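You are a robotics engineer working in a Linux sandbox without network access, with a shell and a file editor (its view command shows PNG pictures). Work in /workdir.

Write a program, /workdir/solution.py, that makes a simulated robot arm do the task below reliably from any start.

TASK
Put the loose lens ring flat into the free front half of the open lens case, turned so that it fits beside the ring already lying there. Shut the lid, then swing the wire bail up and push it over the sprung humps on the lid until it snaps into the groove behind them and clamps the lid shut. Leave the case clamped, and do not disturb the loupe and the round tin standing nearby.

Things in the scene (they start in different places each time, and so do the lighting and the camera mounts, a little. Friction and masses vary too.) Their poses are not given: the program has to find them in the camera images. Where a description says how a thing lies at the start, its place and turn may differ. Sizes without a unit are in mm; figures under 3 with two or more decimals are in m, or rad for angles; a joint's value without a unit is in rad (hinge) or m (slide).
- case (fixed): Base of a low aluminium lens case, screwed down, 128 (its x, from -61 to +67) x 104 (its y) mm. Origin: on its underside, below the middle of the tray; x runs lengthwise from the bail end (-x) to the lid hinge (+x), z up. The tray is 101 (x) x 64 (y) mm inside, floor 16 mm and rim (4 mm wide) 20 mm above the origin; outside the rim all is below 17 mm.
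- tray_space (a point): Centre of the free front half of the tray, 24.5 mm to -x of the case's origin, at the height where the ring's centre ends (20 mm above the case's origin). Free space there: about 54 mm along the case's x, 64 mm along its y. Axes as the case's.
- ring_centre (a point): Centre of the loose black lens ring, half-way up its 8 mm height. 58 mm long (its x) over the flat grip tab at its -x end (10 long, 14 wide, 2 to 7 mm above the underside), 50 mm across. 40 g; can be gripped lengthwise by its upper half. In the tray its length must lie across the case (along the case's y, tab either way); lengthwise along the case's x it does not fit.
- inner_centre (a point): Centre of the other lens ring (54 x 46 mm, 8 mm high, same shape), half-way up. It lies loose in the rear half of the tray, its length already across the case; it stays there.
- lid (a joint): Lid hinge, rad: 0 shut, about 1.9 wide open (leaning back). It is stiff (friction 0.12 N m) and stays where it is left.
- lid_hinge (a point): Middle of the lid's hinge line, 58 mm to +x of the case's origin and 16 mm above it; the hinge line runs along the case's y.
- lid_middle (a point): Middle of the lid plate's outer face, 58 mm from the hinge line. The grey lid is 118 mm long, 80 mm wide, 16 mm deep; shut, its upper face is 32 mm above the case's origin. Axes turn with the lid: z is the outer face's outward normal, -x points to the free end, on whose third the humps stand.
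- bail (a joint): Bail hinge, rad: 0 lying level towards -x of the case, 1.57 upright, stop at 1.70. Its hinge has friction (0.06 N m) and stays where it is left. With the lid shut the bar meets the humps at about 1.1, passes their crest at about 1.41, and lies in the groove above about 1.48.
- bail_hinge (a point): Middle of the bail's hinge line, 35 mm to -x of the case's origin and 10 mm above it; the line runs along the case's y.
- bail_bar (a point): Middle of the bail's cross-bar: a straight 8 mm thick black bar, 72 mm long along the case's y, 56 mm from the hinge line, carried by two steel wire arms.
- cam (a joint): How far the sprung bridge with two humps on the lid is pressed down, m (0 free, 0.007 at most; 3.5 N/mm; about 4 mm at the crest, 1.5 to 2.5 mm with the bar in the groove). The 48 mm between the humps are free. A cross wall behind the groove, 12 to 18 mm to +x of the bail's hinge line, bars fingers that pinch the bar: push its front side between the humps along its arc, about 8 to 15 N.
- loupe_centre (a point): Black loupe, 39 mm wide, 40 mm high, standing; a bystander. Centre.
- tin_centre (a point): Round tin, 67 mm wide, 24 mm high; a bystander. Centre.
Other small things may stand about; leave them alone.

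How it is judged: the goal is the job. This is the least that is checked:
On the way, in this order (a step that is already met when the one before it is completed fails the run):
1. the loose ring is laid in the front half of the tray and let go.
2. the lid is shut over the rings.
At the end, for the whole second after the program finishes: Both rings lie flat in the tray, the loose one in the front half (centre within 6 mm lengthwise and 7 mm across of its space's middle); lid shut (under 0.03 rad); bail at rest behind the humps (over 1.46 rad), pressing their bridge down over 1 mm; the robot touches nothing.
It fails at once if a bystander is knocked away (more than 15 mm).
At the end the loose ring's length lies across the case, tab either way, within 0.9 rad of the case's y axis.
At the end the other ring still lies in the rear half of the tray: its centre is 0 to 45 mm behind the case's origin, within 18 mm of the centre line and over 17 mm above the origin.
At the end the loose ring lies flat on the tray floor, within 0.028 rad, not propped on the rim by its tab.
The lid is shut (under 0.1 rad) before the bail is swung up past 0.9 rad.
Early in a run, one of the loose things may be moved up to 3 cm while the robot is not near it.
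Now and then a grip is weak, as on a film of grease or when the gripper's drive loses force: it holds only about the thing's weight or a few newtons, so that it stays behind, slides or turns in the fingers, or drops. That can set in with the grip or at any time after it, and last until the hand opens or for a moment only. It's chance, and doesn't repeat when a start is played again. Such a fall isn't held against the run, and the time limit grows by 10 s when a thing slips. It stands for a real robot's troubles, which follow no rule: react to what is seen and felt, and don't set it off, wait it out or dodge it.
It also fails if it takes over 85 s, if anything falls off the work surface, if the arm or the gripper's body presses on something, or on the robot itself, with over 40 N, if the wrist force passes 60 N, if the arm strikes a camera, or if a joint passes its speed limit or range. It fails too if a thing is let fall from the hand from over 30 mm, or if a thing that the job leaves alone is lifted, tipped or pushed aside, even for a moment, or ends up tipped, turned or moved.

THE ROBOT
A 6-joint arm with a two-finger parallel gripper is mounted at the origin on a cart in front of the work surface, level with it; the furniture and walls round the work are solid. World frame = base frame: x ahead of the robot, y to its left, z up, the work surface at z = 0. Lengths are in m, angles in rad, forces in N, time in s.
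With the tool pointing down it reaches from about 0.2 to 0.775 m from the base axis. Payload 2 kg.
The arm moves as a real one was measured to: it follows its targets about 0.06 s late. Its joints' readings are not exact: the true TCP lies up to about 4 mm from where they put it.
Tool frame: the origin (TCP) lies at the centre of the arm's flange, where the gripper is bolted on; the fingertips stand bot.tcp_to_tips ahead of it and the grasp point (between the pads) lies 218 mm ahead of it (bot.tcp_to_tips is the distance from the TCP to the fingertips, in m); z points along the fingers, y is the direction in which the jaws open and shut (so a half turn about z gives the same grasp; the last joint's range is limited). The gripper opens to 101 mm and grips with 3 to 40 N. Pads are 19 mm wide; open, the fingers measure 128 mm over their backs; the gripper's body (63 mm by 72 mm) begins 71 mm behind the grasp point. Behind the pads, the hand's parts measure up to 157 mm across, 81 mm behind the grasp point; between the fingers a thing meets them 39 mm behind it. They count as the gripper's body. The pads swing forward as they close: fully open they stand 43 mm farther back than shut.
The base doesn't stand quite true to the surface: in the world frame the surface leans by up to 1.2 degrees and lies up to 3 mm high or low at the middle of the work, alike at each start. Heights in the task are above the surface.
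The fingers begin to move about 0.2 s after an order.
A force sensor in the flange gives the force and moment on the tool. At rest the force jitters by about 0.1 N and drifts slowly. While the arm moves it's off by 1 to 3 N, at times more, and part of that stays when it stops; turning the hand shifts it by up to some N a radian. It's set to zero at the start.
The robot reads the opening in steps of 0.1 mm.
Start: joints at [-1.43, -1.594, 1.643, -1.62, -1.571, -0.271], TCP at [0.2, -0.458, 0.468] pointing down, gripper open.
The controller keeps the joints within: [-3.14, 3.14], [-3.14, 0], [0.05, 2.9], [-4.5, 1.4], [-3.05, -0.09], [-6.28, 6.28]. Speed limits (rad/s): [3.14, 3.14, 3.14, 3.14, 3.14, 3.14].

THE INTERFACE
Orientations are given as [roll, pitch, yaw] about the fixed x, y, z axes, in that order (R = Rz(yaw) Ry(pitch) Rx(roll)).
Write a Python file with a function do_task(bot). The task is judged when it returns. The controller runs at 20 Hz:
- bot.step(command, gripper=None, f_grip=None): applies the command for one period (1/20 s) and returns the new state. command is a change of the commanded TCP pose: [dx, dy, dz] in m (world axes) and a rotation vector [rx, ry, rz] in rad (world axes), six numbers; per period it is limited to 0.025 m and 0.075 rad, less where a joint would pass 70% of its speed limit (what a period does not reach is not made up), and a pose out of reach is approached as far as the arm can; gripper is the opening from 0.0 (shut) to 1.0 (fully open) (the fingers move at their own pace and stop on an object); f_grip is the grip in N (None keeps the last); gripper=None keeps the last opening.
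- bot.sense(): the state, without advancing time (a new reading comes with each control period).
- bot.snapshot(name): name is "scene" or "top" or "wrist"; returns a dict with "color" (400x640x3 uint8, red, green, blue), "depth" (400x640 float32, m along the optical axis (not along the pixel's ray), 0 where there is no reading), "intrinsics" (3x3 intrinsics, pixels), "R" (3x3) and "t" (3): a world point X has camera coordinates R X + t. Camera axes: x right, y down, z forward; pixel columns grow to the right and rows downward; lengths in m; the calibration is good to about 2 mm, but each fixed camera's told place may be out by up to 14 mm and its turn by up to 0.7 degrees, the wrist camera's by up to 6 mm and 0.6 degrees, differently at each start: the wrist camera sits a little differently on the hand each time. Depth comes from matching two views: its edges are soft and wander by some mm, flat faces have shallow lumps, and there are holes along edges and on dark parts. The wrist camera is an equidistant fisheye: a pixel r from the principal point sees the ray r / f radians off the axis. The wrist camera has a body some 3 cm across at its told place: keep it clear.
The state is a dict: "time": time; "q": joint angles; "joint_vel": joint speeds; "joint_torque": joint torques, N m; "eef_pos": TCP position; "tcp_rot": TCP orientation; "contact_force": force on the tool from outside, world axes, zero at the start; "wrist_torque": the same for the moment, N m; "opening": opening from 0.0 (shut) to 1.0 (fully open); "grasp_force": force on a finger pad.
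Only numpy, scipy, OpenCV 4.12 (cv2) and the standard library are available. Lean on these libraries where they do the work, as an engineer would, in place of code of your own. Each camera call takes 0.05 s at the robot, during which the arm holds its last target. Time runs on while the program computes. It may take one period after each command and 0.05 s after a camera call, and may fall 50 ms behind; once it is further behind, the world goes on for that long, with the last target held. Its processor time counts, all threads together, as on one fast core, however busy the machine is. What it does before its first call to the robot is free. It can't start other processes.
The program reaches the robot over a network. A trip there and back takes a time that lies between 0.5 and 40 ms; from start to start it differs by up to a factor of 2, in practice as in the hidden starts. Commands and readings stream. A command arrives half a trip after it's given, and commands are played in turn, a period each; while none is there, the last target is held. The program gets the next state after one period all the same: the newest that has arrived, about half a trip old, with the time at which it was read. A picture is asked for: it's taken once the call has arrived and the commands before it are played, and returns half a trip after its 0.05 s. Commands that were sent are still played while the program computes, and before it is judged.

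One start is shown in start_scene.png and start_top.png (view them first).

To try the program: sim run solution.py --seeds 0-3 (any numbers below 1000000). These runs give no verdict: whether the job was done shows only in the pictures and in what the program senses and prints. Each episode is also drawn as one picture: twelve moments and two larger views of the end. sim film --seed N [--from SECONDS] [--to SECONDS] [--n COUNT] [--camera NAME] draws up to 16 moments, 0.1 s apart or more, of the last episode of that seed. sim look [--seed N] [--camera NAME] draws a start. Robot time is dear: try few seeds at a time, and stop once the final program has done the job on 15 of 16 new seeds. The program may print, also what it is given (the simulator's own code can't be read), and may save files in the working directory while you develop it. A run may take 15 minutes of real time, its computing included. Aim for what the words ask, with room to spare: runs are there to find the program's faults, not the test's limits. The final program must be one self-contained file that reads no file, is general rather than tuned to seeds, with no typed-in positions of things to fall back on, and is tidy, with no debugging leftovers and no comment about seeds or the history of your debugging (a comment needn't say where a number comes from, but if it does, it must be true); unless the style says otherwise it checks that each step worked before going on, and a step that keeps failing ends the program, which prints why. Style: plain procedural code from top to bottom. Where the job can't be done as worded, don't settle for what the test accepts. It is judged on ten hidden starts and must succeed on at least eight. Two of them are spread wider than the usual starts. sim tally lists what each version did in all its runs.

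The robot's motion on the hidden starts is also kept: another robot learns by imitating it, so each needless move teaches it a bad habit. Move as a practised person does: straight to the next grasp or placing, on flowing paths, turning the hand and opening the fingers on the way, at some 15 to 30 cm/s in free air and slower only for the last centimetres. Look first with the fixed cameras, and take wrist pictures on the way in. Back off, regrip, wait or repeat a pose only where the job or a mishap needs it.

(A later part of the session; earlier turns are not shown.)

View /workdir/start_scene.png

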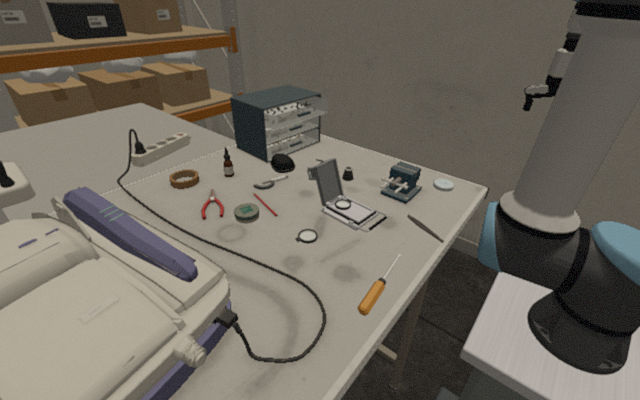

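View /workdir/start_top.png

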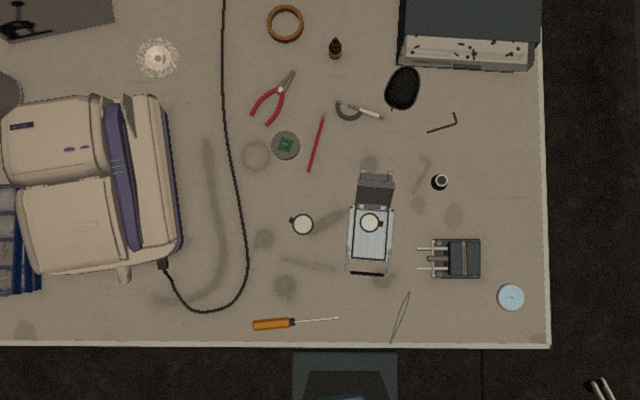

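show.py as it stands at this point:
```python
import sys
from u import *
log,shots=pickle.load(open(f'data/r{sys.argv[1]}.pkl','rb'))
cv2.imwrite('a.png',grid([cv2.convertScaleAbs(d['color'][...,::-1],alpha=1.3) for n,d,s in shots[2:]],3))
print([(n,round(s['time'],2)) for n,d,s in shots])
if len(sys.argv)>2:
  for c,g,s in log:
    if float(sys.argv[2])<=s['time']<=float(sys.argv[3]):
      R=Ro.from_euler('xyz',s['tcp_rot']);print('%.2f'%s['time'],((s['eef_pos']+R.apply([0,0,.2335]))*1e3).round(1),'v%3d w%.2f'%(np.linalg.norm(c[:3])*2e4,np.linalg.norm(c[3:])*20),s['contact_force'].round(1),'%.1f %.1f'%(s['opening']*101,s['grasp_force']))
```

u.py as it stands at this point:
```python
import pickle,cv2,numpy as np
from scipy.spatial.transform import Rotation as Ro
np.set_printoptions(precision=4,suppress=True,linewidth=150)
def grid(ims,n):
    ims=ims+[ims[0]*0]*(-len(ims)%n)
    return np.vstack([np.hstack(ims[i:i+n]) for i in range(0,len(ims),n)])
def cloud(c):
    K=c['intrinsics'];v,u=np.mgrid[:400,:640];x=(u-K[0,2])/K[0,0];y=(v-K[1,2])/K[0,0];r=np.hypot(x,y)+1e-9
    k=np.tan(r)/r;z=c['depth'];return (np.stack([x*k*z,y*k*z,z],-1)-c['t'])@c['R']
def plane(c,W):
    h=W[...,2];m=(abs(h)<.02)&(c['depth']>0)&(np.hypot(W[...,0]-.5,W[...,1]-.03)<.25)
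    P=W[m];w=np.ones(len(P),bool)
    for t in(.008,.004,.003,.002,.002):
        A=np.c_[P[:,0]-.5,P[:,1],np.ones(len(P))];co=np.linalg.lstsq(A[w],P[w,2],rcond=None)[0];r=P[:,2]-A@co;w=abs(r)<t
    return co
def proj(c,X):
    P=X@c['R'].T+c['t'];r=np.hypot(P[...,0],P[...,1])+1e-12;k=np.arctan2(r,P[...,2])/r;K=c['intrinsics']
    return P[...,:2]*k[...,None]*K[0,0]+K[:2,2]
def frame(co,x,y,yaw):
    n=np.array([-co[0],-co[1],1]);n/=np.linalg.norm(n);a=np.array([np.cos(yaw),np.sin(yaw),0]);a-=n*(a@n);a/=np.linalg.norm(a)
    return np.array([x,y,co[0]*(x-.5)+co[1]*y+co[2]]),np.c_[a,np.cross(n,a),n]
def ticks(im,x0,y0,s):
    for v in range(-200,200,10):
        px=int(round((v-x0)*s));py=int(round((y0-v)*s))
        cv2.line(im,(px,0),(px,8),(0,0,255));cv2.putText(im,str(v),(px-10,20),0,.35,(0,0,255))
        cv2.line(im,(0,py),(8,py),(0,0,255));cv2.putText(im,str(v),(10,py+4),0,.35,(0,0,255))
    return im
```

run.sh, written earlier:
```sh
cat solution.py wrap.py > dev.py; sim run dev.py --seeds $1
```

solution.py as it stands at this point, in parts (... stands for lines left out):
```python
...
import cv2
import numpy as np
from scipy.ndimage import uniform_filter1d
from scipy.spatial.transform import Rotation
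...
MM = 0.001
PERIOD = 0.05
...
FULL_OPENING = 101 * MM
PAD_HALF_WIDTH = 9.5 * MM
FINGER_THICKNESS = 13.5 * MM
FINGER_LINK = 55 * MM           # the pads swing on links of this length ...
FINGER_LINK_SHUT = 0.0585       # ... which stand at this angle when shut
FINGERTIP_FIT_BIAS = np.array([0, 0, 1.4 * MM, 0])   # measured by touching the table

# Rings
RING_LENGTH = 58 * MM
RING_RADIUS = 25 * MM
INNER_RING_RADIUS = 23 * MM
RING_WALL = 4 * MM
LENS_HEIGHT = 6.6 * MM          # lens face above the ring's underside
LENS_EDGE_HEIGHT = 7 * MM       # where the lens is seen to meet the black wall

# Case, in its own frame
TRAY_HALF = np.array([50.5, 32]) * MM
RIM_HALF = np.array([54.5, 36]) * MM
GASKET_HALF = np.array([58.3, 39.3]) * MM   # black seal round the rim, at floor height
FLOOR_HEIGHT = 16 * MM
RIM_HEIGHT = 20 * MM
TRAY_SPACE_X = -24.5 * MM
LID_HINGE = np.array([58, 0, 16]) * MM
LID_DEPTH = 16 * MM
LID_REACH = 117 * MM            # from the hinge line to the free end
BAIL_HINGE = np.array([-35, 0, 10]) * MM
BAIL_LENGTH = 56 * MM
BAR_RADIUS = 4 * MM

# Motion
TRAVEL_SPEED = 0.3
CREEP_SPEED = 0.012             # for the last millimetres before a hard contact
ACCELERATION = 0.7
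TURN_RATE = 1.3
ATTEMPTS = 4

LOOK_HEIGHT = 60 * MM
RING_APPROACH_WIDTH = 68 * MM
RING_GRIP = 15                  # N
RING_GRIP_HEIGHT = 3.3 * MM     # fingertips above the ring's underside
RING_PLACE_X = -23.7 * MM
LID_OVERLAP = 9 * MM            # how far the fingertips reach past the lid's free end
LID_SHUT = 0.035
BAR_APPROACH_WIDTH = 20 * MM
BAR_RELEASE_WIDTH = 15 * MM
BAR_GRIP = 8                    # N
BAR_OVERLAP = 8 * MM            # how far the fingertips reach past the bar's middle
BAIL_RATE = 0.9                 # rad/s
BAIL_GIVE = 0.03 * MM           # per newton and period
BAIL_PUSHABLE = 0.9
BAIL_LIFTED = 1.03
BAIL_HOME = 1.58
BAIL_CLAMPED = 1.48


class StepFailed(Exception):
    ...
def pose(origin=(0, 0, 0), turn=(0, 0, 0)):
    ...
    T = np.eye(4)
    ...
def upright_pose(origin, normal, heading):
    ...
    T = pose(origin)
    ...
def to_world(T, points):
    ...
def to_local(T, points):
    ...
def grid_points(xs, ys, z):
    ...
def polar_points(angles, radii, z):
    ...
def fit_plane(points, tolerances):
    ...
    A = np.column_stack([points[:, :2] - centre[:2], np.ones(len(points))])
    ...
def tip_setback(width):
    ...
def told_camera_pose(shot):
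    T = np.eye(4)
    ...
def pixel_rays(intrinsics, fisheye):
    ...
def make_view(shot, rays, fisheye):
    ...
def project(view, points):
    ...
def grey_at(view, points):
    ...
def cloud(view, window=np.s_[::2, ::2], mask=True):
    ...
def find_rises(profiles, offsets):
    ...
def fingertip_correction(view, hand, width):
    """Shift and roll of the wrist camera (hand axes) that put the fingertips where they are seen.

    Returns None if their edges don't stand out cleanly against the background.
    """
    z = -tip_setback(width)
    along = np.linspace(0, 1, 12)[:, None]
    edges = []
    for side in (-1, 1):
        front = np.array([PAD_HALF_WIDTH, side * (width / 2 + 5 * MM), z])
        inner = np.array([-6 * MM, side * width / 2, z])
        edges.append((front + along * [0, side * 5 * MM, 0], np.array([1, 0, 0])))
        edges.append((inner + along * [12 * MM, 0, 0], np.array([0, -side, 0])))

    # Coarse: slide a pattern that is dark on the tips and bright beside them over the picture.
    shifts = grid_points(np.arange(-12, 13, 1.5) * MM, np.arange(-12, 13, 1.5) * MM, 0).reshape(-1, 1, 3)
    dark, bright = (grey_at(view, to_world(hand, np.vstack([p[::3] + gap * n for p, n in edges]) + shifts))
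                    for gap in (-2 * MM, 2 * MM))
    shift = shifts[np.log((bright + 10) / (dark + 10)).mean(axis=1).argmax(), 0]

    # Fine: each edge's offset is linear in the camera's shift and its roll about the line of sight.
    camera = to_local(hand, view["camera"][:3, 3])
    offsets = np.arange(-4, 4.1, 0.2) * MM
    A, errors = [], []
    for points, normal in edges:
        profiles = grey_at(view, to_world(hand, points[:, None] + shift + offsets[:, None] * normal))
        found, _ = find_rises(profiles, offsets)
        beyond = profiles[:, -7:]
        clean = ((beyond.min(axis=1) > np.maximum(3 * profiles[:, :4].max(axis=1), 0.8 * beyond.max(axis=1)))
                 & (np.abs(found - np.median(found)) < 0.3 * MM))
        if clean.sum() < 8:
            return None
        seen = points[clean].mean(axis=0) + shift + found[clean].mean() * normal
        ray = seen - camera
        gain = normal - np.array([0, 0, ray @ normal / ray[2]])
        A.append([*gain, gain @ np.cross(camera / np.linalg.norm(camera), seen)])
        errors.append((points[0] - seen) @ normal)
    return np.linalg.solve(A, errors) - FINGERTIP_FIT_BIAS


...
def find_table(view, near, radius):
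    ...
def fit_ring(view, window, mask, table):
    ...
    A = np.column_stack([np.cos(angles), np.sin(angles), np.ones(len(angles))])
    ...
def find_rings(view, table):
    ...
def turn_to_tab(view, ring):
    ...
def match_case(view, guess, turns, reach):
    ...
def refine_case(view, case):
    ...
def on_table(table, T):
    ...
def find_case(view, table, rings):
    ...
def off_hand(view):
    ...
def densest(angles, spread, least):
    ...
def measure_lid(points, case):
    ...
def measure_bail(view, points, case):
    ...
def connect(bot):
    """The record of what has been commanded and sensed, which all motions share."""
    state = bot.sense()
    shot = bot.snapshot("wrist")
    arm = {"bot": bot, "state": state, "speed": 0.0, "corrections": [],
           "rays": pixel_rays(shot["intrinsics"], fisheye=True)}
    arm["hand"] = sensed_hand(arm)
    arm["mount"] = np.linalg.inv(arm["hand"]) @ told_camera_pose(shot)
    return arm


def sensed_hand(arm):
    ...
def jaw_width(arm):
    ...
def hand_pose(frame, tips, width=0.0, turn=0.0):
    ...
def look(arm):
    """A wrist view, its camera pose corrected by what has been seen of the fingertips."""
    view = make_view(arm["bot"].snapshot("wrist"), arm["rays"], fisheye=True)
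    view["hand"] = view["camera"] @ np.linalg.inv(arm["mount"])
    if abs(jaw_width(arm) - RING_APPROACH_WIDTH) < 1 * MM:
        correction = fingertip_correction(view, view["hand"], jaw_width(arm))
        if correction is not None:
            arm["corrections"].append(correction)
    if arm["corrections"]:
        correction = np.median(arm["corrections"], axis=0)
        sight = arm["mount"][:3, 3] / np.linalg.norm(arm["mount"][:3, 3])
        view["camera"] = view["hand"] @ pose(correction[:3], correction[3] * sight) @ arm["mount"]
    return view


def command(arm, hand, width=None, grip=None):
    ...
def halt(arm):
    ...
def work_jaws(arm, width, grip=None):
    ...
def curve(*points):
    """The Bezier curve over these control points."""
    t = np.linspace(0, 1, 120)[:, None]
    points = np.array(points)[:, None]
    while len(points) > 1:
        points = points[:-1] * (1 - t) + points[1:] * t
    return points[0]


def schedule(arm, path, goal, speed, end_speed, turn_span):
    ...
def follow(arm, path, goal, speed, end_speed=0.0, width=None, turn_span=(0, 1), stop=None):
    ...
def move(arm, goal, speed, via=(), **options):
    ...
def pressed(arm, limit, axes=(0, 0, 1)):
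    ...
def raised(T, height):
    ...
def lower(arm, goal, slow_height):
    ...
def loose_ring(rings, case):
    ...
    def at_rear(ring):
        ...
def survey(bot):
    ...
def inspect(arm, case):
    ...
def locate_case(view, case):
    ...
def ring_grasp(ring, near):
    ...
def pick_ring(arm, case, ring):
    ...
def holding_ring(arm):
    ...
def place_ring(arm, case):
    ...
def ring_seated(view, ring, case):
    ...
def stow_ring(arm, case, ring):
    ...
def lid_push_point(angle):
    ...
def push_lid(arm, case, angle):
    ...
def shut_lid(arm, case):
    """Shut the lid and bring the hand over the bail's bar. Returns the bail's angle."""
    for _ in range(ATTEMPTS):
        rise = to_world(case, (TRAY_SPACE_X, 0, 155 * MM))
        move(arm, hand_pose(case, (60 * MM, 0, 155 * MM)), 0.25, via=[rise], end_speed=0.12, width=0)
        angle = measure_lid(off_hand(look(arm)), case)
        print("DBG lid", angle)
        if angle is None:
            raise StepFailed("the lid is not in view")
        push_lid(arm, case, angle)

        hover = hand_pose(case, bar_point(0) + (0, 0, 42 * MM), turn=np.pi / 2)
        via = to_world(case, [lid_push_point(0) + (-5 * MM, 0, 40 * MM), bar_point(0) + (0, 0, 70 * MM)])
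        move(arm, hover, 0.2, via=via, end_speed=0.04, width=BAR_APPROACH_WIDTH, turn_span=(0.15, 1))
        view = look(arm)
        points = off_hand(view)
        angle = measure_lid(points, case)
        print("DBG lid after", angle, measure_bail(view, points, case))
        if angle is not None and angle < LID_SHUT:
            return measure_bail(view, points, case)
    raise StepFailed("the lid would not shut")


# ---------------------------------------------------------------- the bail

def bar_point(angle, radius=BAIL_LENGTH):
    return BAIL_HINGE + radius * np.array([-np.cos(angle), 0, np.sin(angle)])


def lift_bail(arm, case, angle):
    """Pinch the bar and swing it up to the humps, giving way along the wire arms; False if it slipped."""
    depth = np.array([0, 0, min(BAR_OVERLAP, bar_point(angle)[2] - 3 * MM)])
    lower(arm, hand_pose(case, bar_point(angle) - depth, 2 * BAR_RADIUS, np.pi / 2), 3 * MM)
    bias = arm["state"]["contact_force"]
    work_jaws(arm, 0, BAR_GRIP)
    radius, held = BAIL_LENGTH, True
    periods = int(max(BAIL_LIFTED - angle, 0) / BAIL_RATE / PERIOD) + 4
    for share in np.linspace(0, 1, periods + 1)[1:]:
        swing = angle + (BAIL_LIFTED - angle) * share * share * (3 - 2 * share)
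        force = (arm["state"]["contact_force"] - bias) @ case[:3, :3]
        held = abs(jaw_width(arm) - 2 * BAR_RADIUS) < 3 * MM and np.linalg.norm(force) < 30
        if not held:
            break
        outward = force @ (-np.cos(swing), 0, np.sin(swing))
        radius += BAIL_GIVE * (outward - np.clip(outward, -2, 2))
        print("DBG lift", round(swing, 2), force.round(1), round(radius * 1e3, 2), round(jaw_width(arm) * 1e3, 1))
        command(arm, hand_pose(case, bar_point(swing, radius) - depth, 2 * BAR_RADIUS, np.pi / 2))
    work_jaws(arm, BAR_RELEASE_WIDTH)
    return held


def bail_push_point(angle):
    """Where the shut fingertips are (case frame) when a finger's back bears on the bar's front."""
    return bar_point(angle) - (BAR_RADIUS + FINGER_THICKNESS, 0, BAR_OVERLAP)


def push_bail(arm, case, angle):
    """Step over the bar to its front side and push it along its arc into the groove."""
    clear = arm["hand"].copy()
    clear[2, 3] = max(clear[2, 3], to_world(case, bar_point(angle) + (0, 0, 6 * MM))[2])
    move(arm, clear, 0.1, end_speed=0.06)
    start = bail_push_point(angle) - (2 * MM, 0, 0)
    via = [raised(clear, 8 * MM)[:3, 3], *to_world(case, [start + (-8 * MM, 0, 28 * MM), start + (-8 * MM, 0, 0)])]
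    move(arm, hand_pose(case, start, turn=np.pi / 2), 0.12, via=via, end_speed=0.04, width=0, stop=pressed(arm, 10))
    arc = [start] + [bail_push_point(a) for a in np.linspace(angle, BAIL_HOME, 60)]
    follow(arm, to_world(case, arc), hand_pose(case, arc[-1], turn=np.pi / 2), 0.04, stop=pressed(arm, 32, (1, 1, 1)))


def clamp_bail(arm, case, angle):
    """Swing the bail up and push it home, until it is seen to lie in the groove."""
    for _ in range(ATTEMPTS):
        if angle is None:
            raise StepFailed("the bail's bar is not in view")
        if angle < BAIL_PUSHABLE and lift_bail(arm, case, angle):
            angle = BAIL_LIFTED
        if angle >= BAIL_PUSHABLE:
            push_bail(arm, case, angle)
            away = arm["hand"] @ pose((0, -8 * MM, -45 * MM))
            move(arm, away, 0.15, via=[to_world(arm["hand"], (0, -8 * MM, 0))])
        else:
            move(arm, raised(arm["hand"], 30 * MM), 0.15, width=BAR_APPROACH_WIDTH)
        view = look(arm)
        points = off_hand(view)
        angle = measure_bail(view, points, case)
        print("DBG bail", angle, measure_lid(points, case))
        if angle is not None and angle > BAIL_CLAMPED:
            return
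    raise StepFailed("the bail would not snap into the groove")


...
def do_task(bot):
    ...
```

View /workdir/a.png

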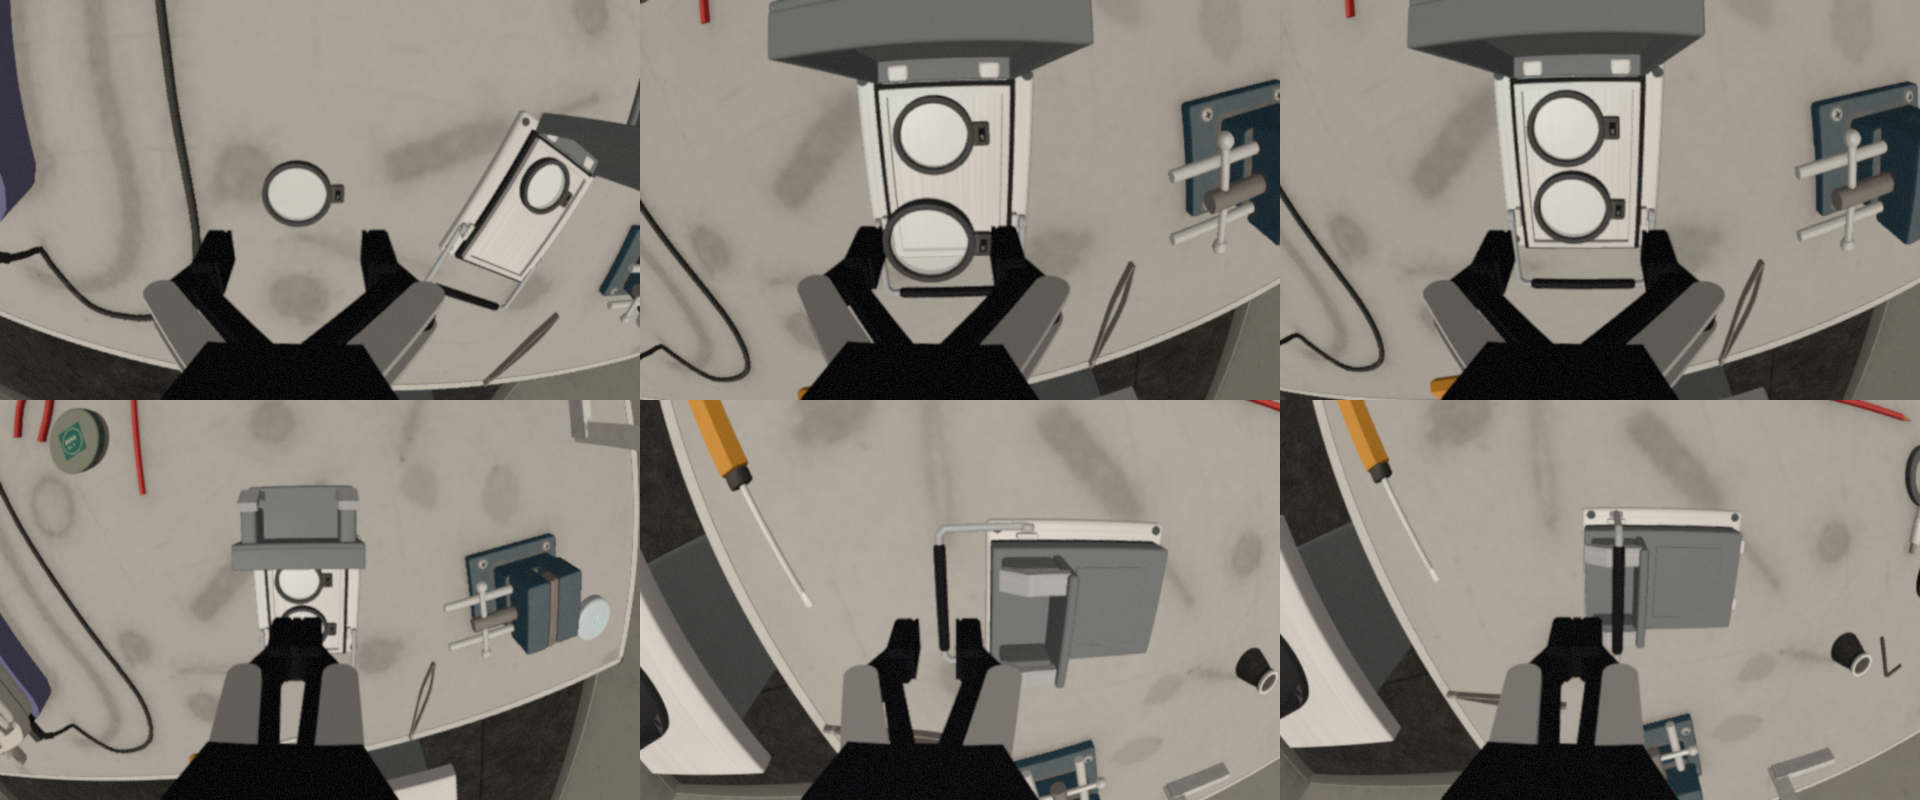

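```bash
cd /workdir; cat > ed.py <<'E'
def edit(*pairs,f='/workdir/solution.py'):
    s=open(f).read()
    for a,b in pairs:
        assert s.count(a)==1,(s.count(a),a)
        s=s.replace(a,b)
    open(f,'w').write(s)
def between(a,b,new,f='/workdir/solution.py'):
    s=open(f).read();i=s.index(a);j=s.index(b,i+1) if b else len(s)
    open(f,'w').write(s[:i]+new+s[j:])
E
python3 - <<'E'
from ed import *
edit(("LENS_HEIGHT = 6.6","LENS_HEIGHT = 6.0"),("LENS_HEIGHT = 6.0 * MM  ","LENS_HEIGHT = 6 * MM    "),
("t = np.linspace(0, 1, 120)[:, None]","t = (1 - np.cos(np.linspace(0, np.pi, 120)))[:, None] / 2"),
("BAR_GRIP = 8 ","BAR_GRIP = 6 "),("BAR_OVERLAP = 8 * MM ","BAR_OVERLAP = 9 * MM "),("TURN_RATE = 1.3","TURN_RATE = 1.4"),
("BAIL_GIVE = 0.03 ","BAIL_GIVE = 0.035 "),
('''        hover = hand_pose(case, bar_point(0) + (0, 0, 42 * MM), turn=np.pi / 2)
        via = to_world(case, [lid_push_point(0) + (-5 * MM, 0, 40 * MM), bar_point(0) + (0, 0, 70 * MM)])
        move(arm, hover, 0.2, via=via, end_speed=0.04, width=BAR_APPROACH_WIDTH, turn_span=(0.15, 1))
''','''        move(arm, hand_pose(case, (-58 * MM, 0, 58 * MM)), 0.2, end_speed=0.06,
             via=[to_world(case, lid_push_point(0) + (0, 0, 12 * MM))])
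        hover = hand_pose(case, bar_point(0) + (0, 0, 42 * MM), turn=np.pi / 2)
        via = to_world(case, [(-72 * MM, 0, 72 * MM), bar_point(0) + (0, 0, 62 * MM)])
        move(arm, hover, 0.2, via=via, end_speed=0.04, width=BAR_APPROACH_WIDTH)
'''))
between("def lift_bail","def bail_push_point",'''def lift_bail(arm, case, angle):
    """Pinch the bar and swing it up to the humps, giving way along the wire arms.

    Returns the angle reached, or None if the bar slipped from the fingers.
    """
    overlap = min(BAR_OVERLAP, bar_point(angle)[2] - 3 * MM)

    def pinch(swing, radius):
        rolled = BAR_ROLL * (swing - angle)
        return hand_pose(case, bar_point(swing, radius) - (0, 0, overlap - rolled), 2 * BAR_RADIUS, np.pi / 2)

    lower(arm, pinch(angle, BAIL_LENGTH), 1 * MM)
    bias = arm["state"]["contact_force"]
    work_jaws(arm, 0, BAR_GRIP)
    radius, held = BAIL_LENGTH, True
    periods = int((BAIL_LIFTED - angle) / BAIL_RATE / PERIOD) + 4
    for share in np.linspace(0, 1, periods + 1)[1:]:
        swing = angle + (BAIL_LIFTED - angle) * share * share * (3 - 2 * share)
        force = (arm["state"]["contact_force"] - bias) @ case[:3, :3]
        held = abs(jaw_width(arm) - 2 * BAR_RADIUS) < 3 * MM and np.linalg.norm(force) < 30
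        if not held:
            break
        outward = force @ (-np.cos(swing), 0, np.sin(swing))
        radius += BAIL_GIVE * (outward - np.clip(outward, -2, 2))
        arm.setdefault("DBG", []).append(round(outward))
        command(arm, pinch(swing, radius))
    print("DBG lift", *arm["DBG"], round(radius * 1e3, 2), round(jaw_width(arm) * 1e3, 1))
    work_jaws(arm, BAR_RELEASE_WIDTH)
    return np.arccos(radius * np.cos(BAIL_LIFTED) / BAIL_LENGTH) if held else None


''')
edit(('''        if angle < BAIL_PUSHABLE and lift_bail(arm, case, angle):
            angle = BAIL_LIFTED
        if angle >= BAIL_PUSHABLE:
''','''        if angle < BAIL_PUSHABLE:
            angle = lift_bail(arm, case, angle)
        if angle is not None:
'''),("BAIL_RATE =","BAR_ROLL = 3 * MM               # how far the bar rolls down the pads per radian of swing\nBAIL_RATE ="),
("start = bail_push_point(angle) - (2 * MM, 0, 0)","start = bail_push_point(angle) - (3 * MM, 0, 0)"))
E
cat solution.py > probe.py; cat >> probe.py <<'E'
def do_task(bot):
    arm=connect(bot);case,ring=survey(bot)
    hover=raised(ring_grasp(ring,case),LOOK_HEIGHT)
    move(arm,hover,.3,via=[[*hover[:2,3],.235]],end_speed=.05,width=RING_APPROACH_WIDTH)
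    view,seen=inspect(arm,case);print(np.round(np.array(arm['corrections'])*1e3,2))
    ring=on_table(view['table'],turn_to_tab(view,seen));g=ring_grasp(ring,arm['hand'])
    w=RING_APPROACH_WIDTH
    t=g@pose((0,0,RING_GRIP_HEIGHT+tip_setback(w)-tip_setback(RING_LENGTH)))
    lower(arm,raised(t,.0025),.002)
    for i in range(5):command(arm,arm['hand'])
    f=arm['state']['contact_force'][2]
    for i in range(40):
        command(arm,raised(arm['hand'],-.00015))
        if arm['state']['contact_force'][2]-f>2.5:break
    print('touch at',(sensed_hand(arm)[2,3]-t[2,3])*1e3,'tilt',view['table'][:2,2]);halt(arm);move(arm,raised(arm['hand'],.01),.1)
E
sim run probe.py --seeds 1-4 | grep -v drawn
```

```bash
cd /workdir; sh run.sh 1-6
```

```text
seed 1: ran (6.72 s)
  peaks (forces smoothed over 0.04 s; joint_speed as a share of its limit): {'wrist_N': 4.9, 'joint_speed': 0.23}
  printed:
    [[ 2.85  3.74  0.15 -5.56]]
    touch at 0.4147010635747045 tilt [0.01098884 0.01192439]
seed 2: ran (7.0 s)
  peaks (forces smoothed over 0.04 s; joint_speed as a share of its limit): {'wrist_N': 4.68, 'joint_speed': 0.23}
  printed:
    [[ 4.87 -1.64 -1.02  7.03]]
    touch at 0.13751849086891116 tilt [0.00965028 0.01558622]
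seed 3: ran (7.02 s)
  peaks (forces smoothed over 0.04 s; joint_speed as a share of its limit): {'wrist_N': 4.13, 'joint_speed': 0.22}
  printed:
    [[-0.24 -0.49  1.65 -2.37]]
    touch at -0.3241932304611055 tilt [0.00705289 0.00977228]
seed 4: ran (6.3 s)
  peaks (forces smoothed over 0.04 s; joint_speed as a share of its limit): {'wrist_N': 25.93, 'joint_speed': 0.42}
  printed:
    []
    touch at 5.363610280703271 tilt [0.01390199 0.01501818]
4 run
```

```text
seed 1: ran (7.13 s)
  peaks (forces smoothed over 0.04 s; joint_speed as a share of its limit): {'wrist_N': 4.68, 'joint_speed': 0.56}
  printed:
    giving up: the tray and the held ring are not both in view
    log 618687
seed 2: ran (19.15 s)
  peaks (forces smoothed over 0.04 s; joint_speed as a share of its limit): {'wrist_N': 17.03, 'joint_speed': 0.44}
  printed:
    DBG held [-0.129 -4.286 -6.515] [-0.001  0.004] 0.057560982142857146 0.0206
    DBG seated [-23.692  -0.003  15.936] [ 0.002 -0.   ] [-0.008  1.   ] [array([28.283,  5.503, 15.981]), array([-23.724,   3.997,  15.938])]
    DBG corr [[ 4.869 -1.636 -1.023  7.033]] [ 0.582 -0.072  0.003]
    DBG lid 1.820990315607129
    DBG lid after 0.0030792407197123284 0.194829667365844
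    DBG lift -5 -5 -5 -4 -4 -4 -3 -2 -1 0 1 2 4 5 8 9 9 8 6 5 3 3 56.85 7.3
    DBG bail 1.5677652836653349 0.3727231305610222
    done: the ring is in the case, the lid is shut and the bail is in the groove
    log 667158
seed 3: ran (18.77 s)
  peaks (forces smoothed over 0.04 s; joint_speed as a share of its limit): {'wrist_N': 14.45, 'joint_speed': 0.55}
  printed:
    DBG held [ 0.392  4.334 -6.156] [-0.     0.003] 0.05744375 0.0206
    DBG seated [-24.062  -0.203  15.903] [ 0.001 -0.005] [-0.001 -1.   ] [array([27.451,  3.699, 15.855]), array([-24.067,  -4.203,  15.884])]
    DBG corr [[-0.236 -0.492  1.645 -2.391]] [ 0.567 -0.104  0.004]
    DBG lid 1.7525561488661303
    DBG lid after -0.0008056692716362224 0.3077573000615243
    DBG lift -2 -3 -4 -4 -3 -3 -2 -1 0 1 2 4 5 7 8 8 7 5 3 3 56.83 7.3
    DBG bail 1.5665407887169984 0.36954880534407947
    done: the ring is in the case, the lid is shut and the bail is in the groove
    log 460914
seed 4: ran (19.12 s)
  peaks (forces smoothed over 0.04 s; joint_speed as a share of its limit): {'wrist_N': 13.64, 'joint_speed': 0.55}
  printed:
    DBG held [ 0.782  4.407 -6.464] [ 0.    -0.002] 0.05744375 0.0206
    DBG seated [-23.815  -0.123  15.893] [ 0.004 -0.007] [-0.001 -1.   ] [array([28.572,  3.29 , 15.927]), array([-23.819,  -4.123,  15.865])]
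    DBG corr [[ 0.446 -0.397 -5.959 -5.849]] [ 0.551 -0.097  0.004]
    DBG lid 1.8902712973264193
    DBG lid after 0.0005012473779624771 0.30145398744241203
    DBG lift -6 -6 -6 -5 -4 -3 -2 -1 1 2 4 6 7 8 9 8 7 5 4 3 56.77 7.2
    DBG bail 1.5712278172149599 0.3695448492632129
    done: the ring is in the case, the lid is shut and the bail is in the groove
    log 642721
seed 5: ran (18.82 s)
  peaks (forces smoothed over 0.04 s; joint_speed as a share of its limit): {'wrist_N': 13.16, 'joint_speed': 0.44}
  printed:
    DBG held [-0.035  4.347 -6.681] [-0.002 -0.004] 0.057560982142857146 0.0206
    DBG seated [-23.628  -0.169  15.992] [ 0.002 -0.008] [-0.003 -1.   ] [array([27.879,  3.367, 15.962]), array([-23.642,  -4.169,  15.958])]
    DBG corr [[-3.586 -2.053 -3.898  6.933]] [ 0.593 -0.066  0.002]
    DBG lid 1.8768857096598806
    DBG lid after 0.0021626460400083064 0.1360949723482235
    DBG lift -8 -8 -7 -6 -5 -4 -3 -3 -2 0 1 2 3 5 7 8 9 10 8 6 4 3 3 56.54 7.4
    DBG bail 1.5670084904416206 0.3718601451715704
    done: the ring is in the case, the lid is shut and the bail is in the groove
    log 578969
seed 6: ran (18.76 s)
  peaks (forces smoothed over 0.04 s; joint_speed as a share of its limit): {'wrist_N': 15.52, 'joint_speed': 0.44}
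  printed:
    DBG held [ 0.093  4.328 -6.524] [-0.001  0.002] 0.05744375 0.0206
    DBG seated [-23.69   -0.176  15.83 ] [ 0.003 -0.001] [-0.002 -1.   ] [array([29.103,  4.891, 15.882]), array([-23.697,  -4.176,  15.827])]
    DBG corr [[ 0.125 -2.204  3.483 -2.416]] [0.543 0.048 0.002]
    DBG lid 1.8857804153924367
    DBG lid after 0.0006596863877294662 0.09241114941742017
    DBG lift -8 -8 -7 -6 -5 -5 -4 -4 -4 -5 -5 -6 -8 -11 -13 -15 -9 -3 2 4 5 3 1 1 53.03 7.4
    DBG bail 1.576523271376624 0.3697924642600371
    done: the ring is in the case, the lid is shut and the bail is in the groove
    log 177752
seed 1 drawn, picture: /workdir/pics/film_19_1.png
seed 2 drawn, picture: /workdir/pics/film_19_2.png
seed 3 drawn, picture: /workdir/pics/film_19_3.png
seed 4 drawn, picture: /workdir/pics/film_19_4.png
seed 5 drawn, picture: /workdir/pics/film_19_5.png
seed 6 drawn, picture: /workdir/pics/film_19_6.png
6 run
```

```bash
cd /workdir; python3 show.py 618687 4.0 8 | cut -c1-110 | tail -50
```

View /workdir/a.png

```text
[('wrist', 0.07), ('top', 0.15), ('wrist', 3.08), ('wrist', 5.82)]
4.03 [594.2  66.7  -5.5] v 10 w0.00 [2.3 3.6 0.2] 68.0 0.0
4.08 [594.2  66.7  -6. ] v  8 w0.00 [2.4 3.9 0.1] 68.0 0.0
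4.13 [594.2  66.7  -6.5] v  0 w0.00 [ 2.6  3.7 -0.2] 68.0 0.0
4.18 [594.2  66.6  -6.8] v  0 w0.00 [ 2.6  3.7 -0.1] 68.0 0.0
4.23 [594.2  66.7  -6.8] v  0 w0.00 [2.6 3.4 0.1] 68.0 0.0
4.28 [594.2  66.6  -6.8] v  0 w0.00 [ 2.4  3.8 -0.2] 68.0 0.0
4.33 [594.2  66.6  -6.8] v  0 w0.00 [ 2.6  3.9 -0.2] 66.8 0.0
4.38 [594.2  66.6  -6.8] v  0 w0.00 [ 2.6  3.8 -0.4] 60.8 0.0
4.43 [594.4  66.7  -6.6] v  0 w0.00 [2.1 3.8 4.5] 57.7 14.5
4.48 [594.4  66.7  -6.5] v  0 w0.00 [1.8 3.8 3.5] 57.7 14.6
4.53 [594.4  66.7  -6.5] v 17 w0.00 [1.8 3.9 3.4] 57.7 14.6
4.58 [594.3  66.7  -6.3] v 50 w0.00 [ 2.5  3.5 -0.6] 57.6 16.0
4.63 [594.   66.6  -5.3] v 84 w0.00 [ 2.9  3.6 -1.2] 57.6 16.0
4.68 [593.6  66.4  -2.6] v118 w0.02 [ 2.7  3.7 -1.6] 57.6 16.0
4.73 [592.9  65.8   1.9] v147 w0.16 [ 3.2  3.9 -1. ] 57.6 16.0
4.78 [591.3  64.3   7.6] v162 w0.35 [ 3.3  3.9 -1.3] 57.6 16.0
4.83 [588.4  61.7  13.8] v187 w0.60 [ 3.2  4.3 -0.1] 57.6 16.0
4.88 [584.2  57.6  19.9] v214 w0.91 [ 3.3  4.1 -0.3] 57.6 16.0
4.93 [578.7  51.9  25.3] v217 w1.13 [ 3.   4.6 -0.3] 57.6 16.0
4.98 [572.3  44.9  29.9] v217 w1.29 [2.2 3.6 0.9] 57.6 16.0
5.03 [565.7  37.2  33.5] v211 w1.37 [2.6 4.7 0.5] 57.6 16.0
5.08 [559.1  29.1  36.1] v201 w1.38 [ 2.5  6.4 -0.1] 57.6 16.0
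5.13 [553.   20.9  38. ] v197 w1.38 [ 3.8  5.9 -0.1] 57.6 16.0
5.18 [547.4  12.7  39.3] v197 w1.38 [3.  6.4 0.4] 57.6 16.0
5.23 [542.2   4.4  40.2] v202 w1.38 [ 3.3  8.3 -0.7] 57.6 16.0
5.28 [537.3  -4.2  40.7] v212 w1.37 [ 2.5  7.  -1.1] 57.6 16.0
5.33 [532.7 -13.2  41. ] v217 w1.28 [ 2.2  7.7 -0.6] 57.6 16.0
5.38 [528.3 -22.9  40.9] v216 w1.11 [ 2.4  8.  -1.3] 57.6 16.0
5.43 [524.5 -32.9  40.6] v216 w0.90 [ 2.6  8.3 -1.3] 57.6 16.0
5.48 [521.3 -43.2  39.8] v206 w0.61 [ 2.2  9.6 -0.4] 57.6 16.0
5.53 [518.9 -53.5  38.7] v173 w0.31 [ 2.9  9.4 -0. ] 57.6 16.0
5.58 [517.4 -63.1  37.3] v139 w0.10 [ 2.1  9.1 -0.4] 57.6 16.0
5.63 [516.7 -71.1  35.5] v105 w0.00 [ 2.5  9.4 -0.2] 57.6 16.0
5.68 [516.7 -77.4  33.4] v 71 w0.00 [ 2.2  9.2 -0.5] 57.6 16.0
5.73 [517.  -81.6  31. ] v 44 w0.00 [2.  9.4 0.1] 57.6 16.0
```

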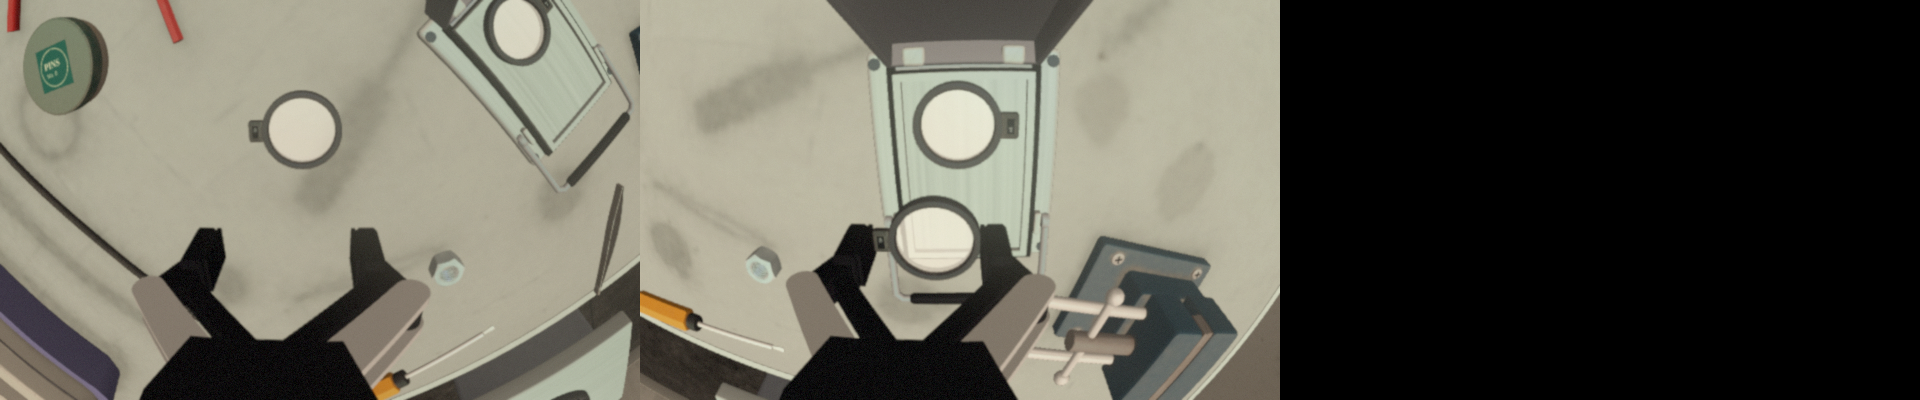

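```bash
cd /workdir; cat > rp.py <<'E'
import pickle,glob
from solution import *
import solution as S
np.set_printoptions(precision=2,suppress=True,linewidth=200)
class B:
    tcp_to_tips=.2335
    def __init__(s,shots): s.shots=shots;s.i=0
    def sense(s): return s.shots[s.i][2]
    def snapshot(s,n): return s.shots[s.i][1]
def load(k):
    log,shots=pickle.load(open(k if '/' in k else f'data/r{k}.pkl','rb'));b=B(shots);arm=connect(b);b.i=1
    return b,arm,shots
def seek(b,arm,i): b.i=i;arm['state']=b.sense()
E
cat > t2.py <<'E'
from rp import *
b,arm,shots=load('618687');case,ring=survey(b)[:2];print(case)
for i in (2,3):
    seek(b,arm,i);v,r=inspect(arm,case);print([x['radius'] for x in v['rings']],v['table'][:3,3])
    c,s=match_case(v,on_table(v['table'],case),[0],.027);print(c[:3,3]*1e3,s,refine_case(v,c))
    cv2.imwrite('b.png',grey_at(v,to_world(c,grid_points(np.arange(-80,80,.25)*MM,np.arange(60,-60,-.25)*MM,.016))))
for f in sorted(glob.glob('data/r*.pkl')):
    b,arm,shots=load(f);print(f)
    for n,d,s in shots:
        if n=='wrist':
            v=make_view(d,arm['rays'],True);H=v['camera']@np.linalg.inv(arm['mount']);c=fingertip_correction(v,H,s['opening']*.101)
            if c is not None: print('  ',round(s['time'],1),round(s['opening']*101),c*1e3)
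E
python3 t2.py
```

View /workdir/b.png

```text
[[ 0.97 -0.25  0.02  0.54]
 [ 0.25  0.97  0.01 -0.08]
 [-0.02 -0.    1.   -0.01]
 [ 0.    0.    0.    1.  ]]
[np.float64(0.022471500852992796), np.float64(0.024536684017529457)] [0.59 0.07 0.  ]
[557.31 -93.91   2.54] 0.3329899311065674 None
[np.float64(0.02251245885491878), np.float64(0.024466822310874676)] [ 0.56 -0.08  0.  ]
[541.75 -99.5    3.53] 0.4155327379703522 None
data/r177752.pkl
   3.2 68 [ 0.12 -2.2   3.48 -2.42]
data/r460914.pkl
   3.2 68 [-0.24 -0.49  1.65 -2.39]
data/r578969.pkl
   3.1 68 [-3.59 -2.05 -3.9   6.93]
data/r604450.pkl
   3.2 68 [ 3.42 -1.99  1.49 -5.6 ]
data/r618687.pkl
   3.1 68 [ 2.85  3.74  0.15 -5.56]
data/r642721.pkl
   3.3 68 [ 0.45 -0.4  -5.96 -5.87]
data/r667158.pkl
   3.3 68 [ 4.87 -1.63 -1.03  7.04]
[ WARN:0@0.968] global loadsave.cpp:1063 imwrite_ Unsupported depth image for selected encoder is fallbacked to CV_8U.
```

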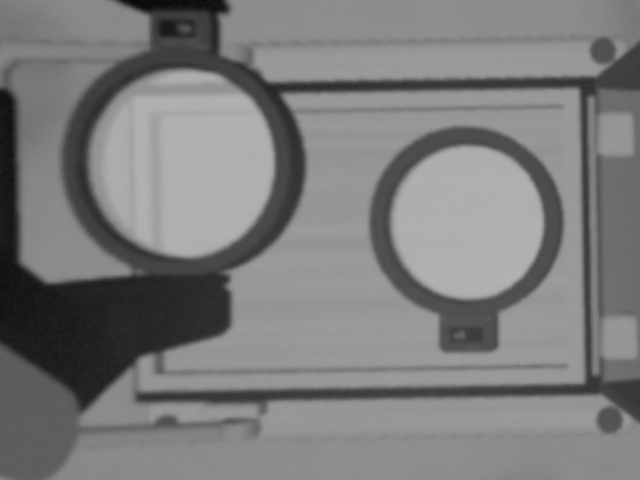

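```bash
cd /workdir; cat > t3.py <<'E'
from rp import *
from u import grid
ims=[]
for f in sorted(glob.glob('data/r*.pkl')):
    b,arm,shots=load(f)
    for i in (0,2):
        n,d,s=shots[i];v=make_view(d,arm['rays'],True);H=v['camera']@np.linalg.inv(arm['mount']);w=s['opening']*.101
        im=grey_at(v,to_world(H,grid_points(np.arange(25,-25,-.25)*MM,np.arange(-80,80,.25)*MM,-tip_setback(w)).transpose(1,0,2)))
        ims.append(np.clip(im*(3 if i==0 else 1.4),0,255).astype('u1'))
cv2.imwrite('b.png',grid(ims,2))
E
python3 t3.py
```

View /workdir/b.png

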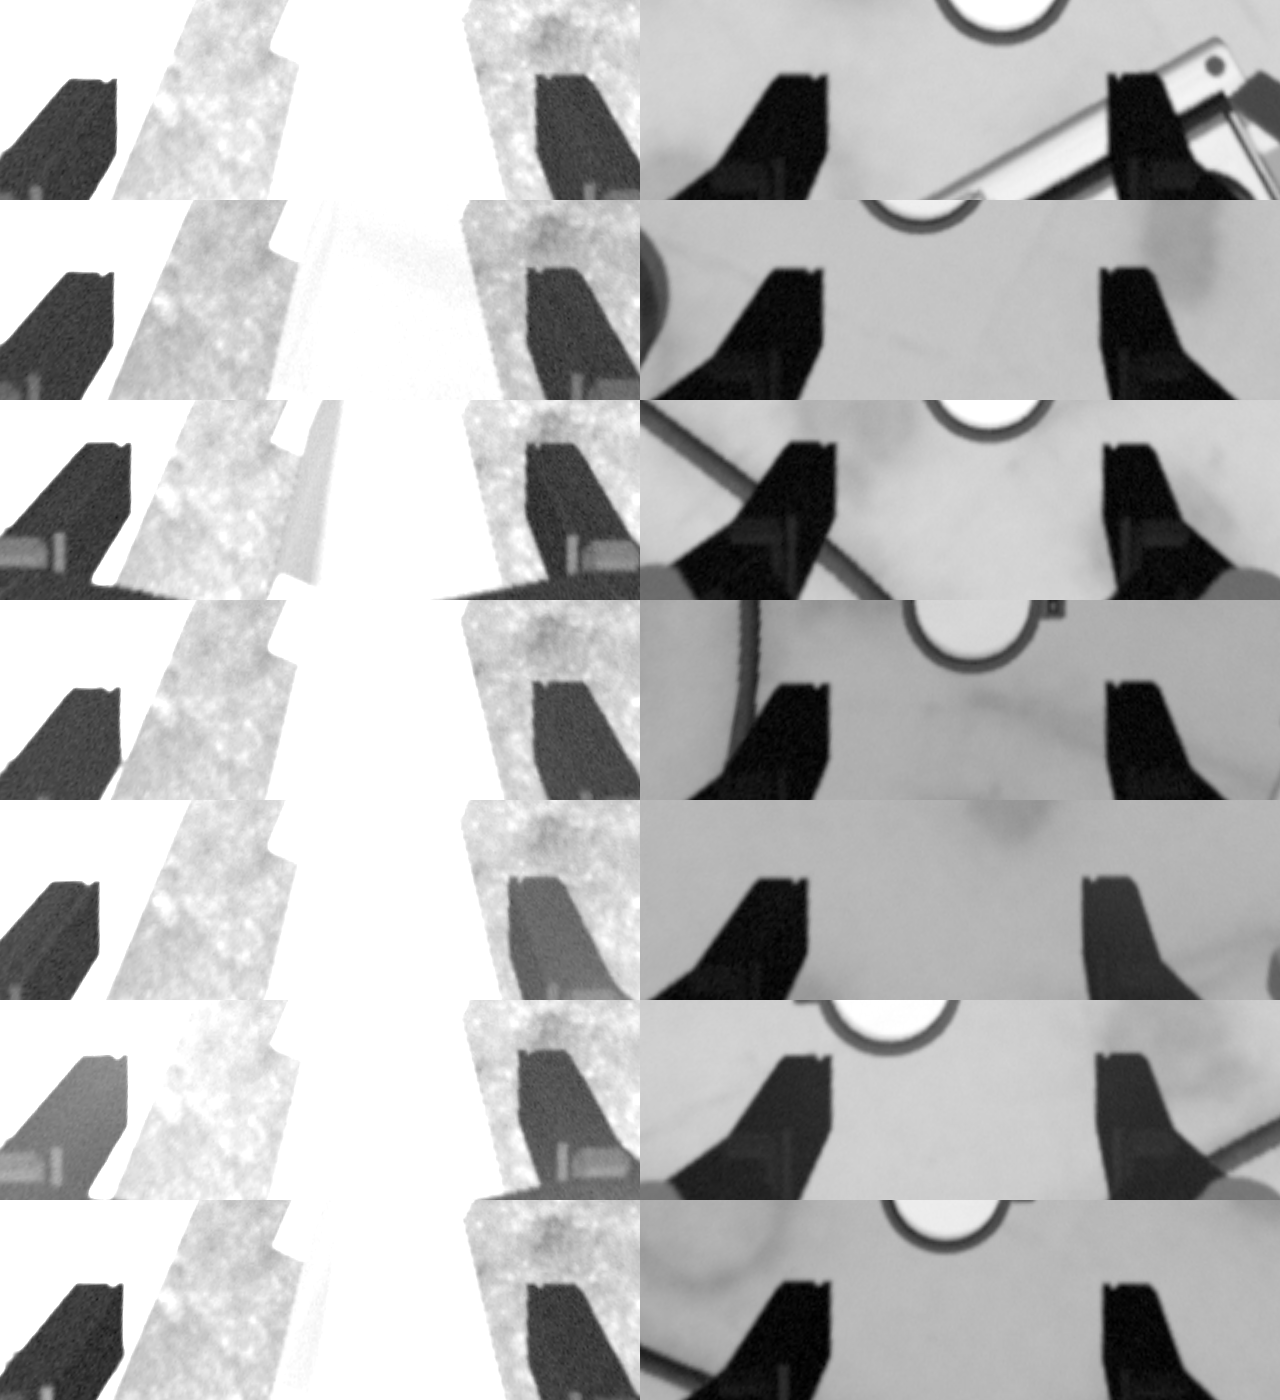

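```bash
cd /workdir; python3 - <<'E'
from ed import *
edit(('''    offsets = np.arange(-4, 4.1, 0.2) * MM
    A, errors''','''    offsets = np.arange(-2.6, 2.7, 0.2) * MM
    A, errors'''),
('''        beyond = profiles[:, -7:]
        clean = ((beyond.min(axis=1) > np.maximum(3 * profiles[:, :4].max(axis=1), 0.8 * beyond.max(axis=1)))
                 & (np.abs(found - np.median(found)) < 0.3 * MM))
        if clean.sum() < 8:
''','''        clean = (profiles[:, -1] > 1.4 * profiles[:, 0] + 5) & (np.abs(found - np.median(found)) < 0.3 * MM)
        if clean.sum() < 7:
'''),
("np.arange(-12, 13, 1.5) * MM, np.arange(-12, 13, 1.5) * MM","np.arange(-13, 14) * MM, np.arange(-13, 14) * MM"),
("side * (width / 2 + 5 * MM), z]","side * (width / 2 + 5.5 * MM), z]"),("[0, side * 5 * MM, 0]","[0, side * 4 * MM, 0]"),
("for gap in (-2 * MM, 2 * MM))","for gap in (-1.2 * MM, 1.2 * MM))"))
E
cat > t2.py <<'E'
from rp import *
for f in sorted(glob.glob('data/r*.pkl')):
    b,arm,shots=load(f);print(f)
    for n,d,s in shots:
        if n=='wrist' and s['opening']>.3:
            v=make_view(d,arm['rays'],True);H=v['camera']@np.linalg.inv(arm['mount']);c=fingertip_correction(v,H,s['opening']*.101)
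            print('  ',round(s['time'],1),round(s['opening']*101),None if c is None else c*1e3)
E
python3 t2.py
```

```text
data/r177752.pkl
   0.1 101 None
   3.2 68 [ 0.45 -2.28  2.91 -3.66]
   5.8 57 None
   7.6 68 None
data/r460914.pkl
   0.1 101 [ 0.23 -0.31  0.73 -4.2 ]
   3.2 68 [-0.25 -0.5   1.65 -2.55]
   6.2 57 [-1.16 -0.61  3.27 -0.75]
   8.0 68 [-0.48 -0.55  2.07 -2.61]
data/r578969.pkl
   0.1 101 [-2.95 -1.98 -4.7   4.95]
   3.1 68 [-3.57 -2.05 -3.93  6.67]
   5.9 58 [-5.02 -2.12 -0.94  4.95]
   7.6 68 [-3.77 -2.14 -3.49  6.17]
data/r604450.pkl
   0.1 101 [ 3.84 -1.82  0.75 -8.47]
   3.2 68 [ 3.41 -1.99  1.49 -5.75]
   5.9 58 [ 1.58 -1.83  4.6  -6.07]
   7.7 68 [ 3.23 -2.02  1.76 -6.21]
data/r618687.pkl
   0.1 101 [ 3.13  3.83 -0.34 -4.83]
   3.1 68 [ 2.87  3.75  0.1  -5.78]
   5.8 58 [ 7.64  6.83 -8.34 -4.79]
data/r642721.pkl
   0.1 101 None
   3.3 68 [ 0.43 -0.4  -5.94 -6.32]
   6.5 57 [-0.21 -0.49 -5.01 -4.48]
   8.1 68 [ 0.27 -0.47 -5.58 -6.09]
data/r667158.pkl
   0.1 101 [ 5.44 -1.34 -1.78  3.29]
   3.3 68 [ 4.88 -1.63 -1.05  6.93]
   6.3 58 [ 3.13 -1.46  1.94  5.93]
   8.1 68 [ 4.67 -1.62 -0.7   6.66]
```

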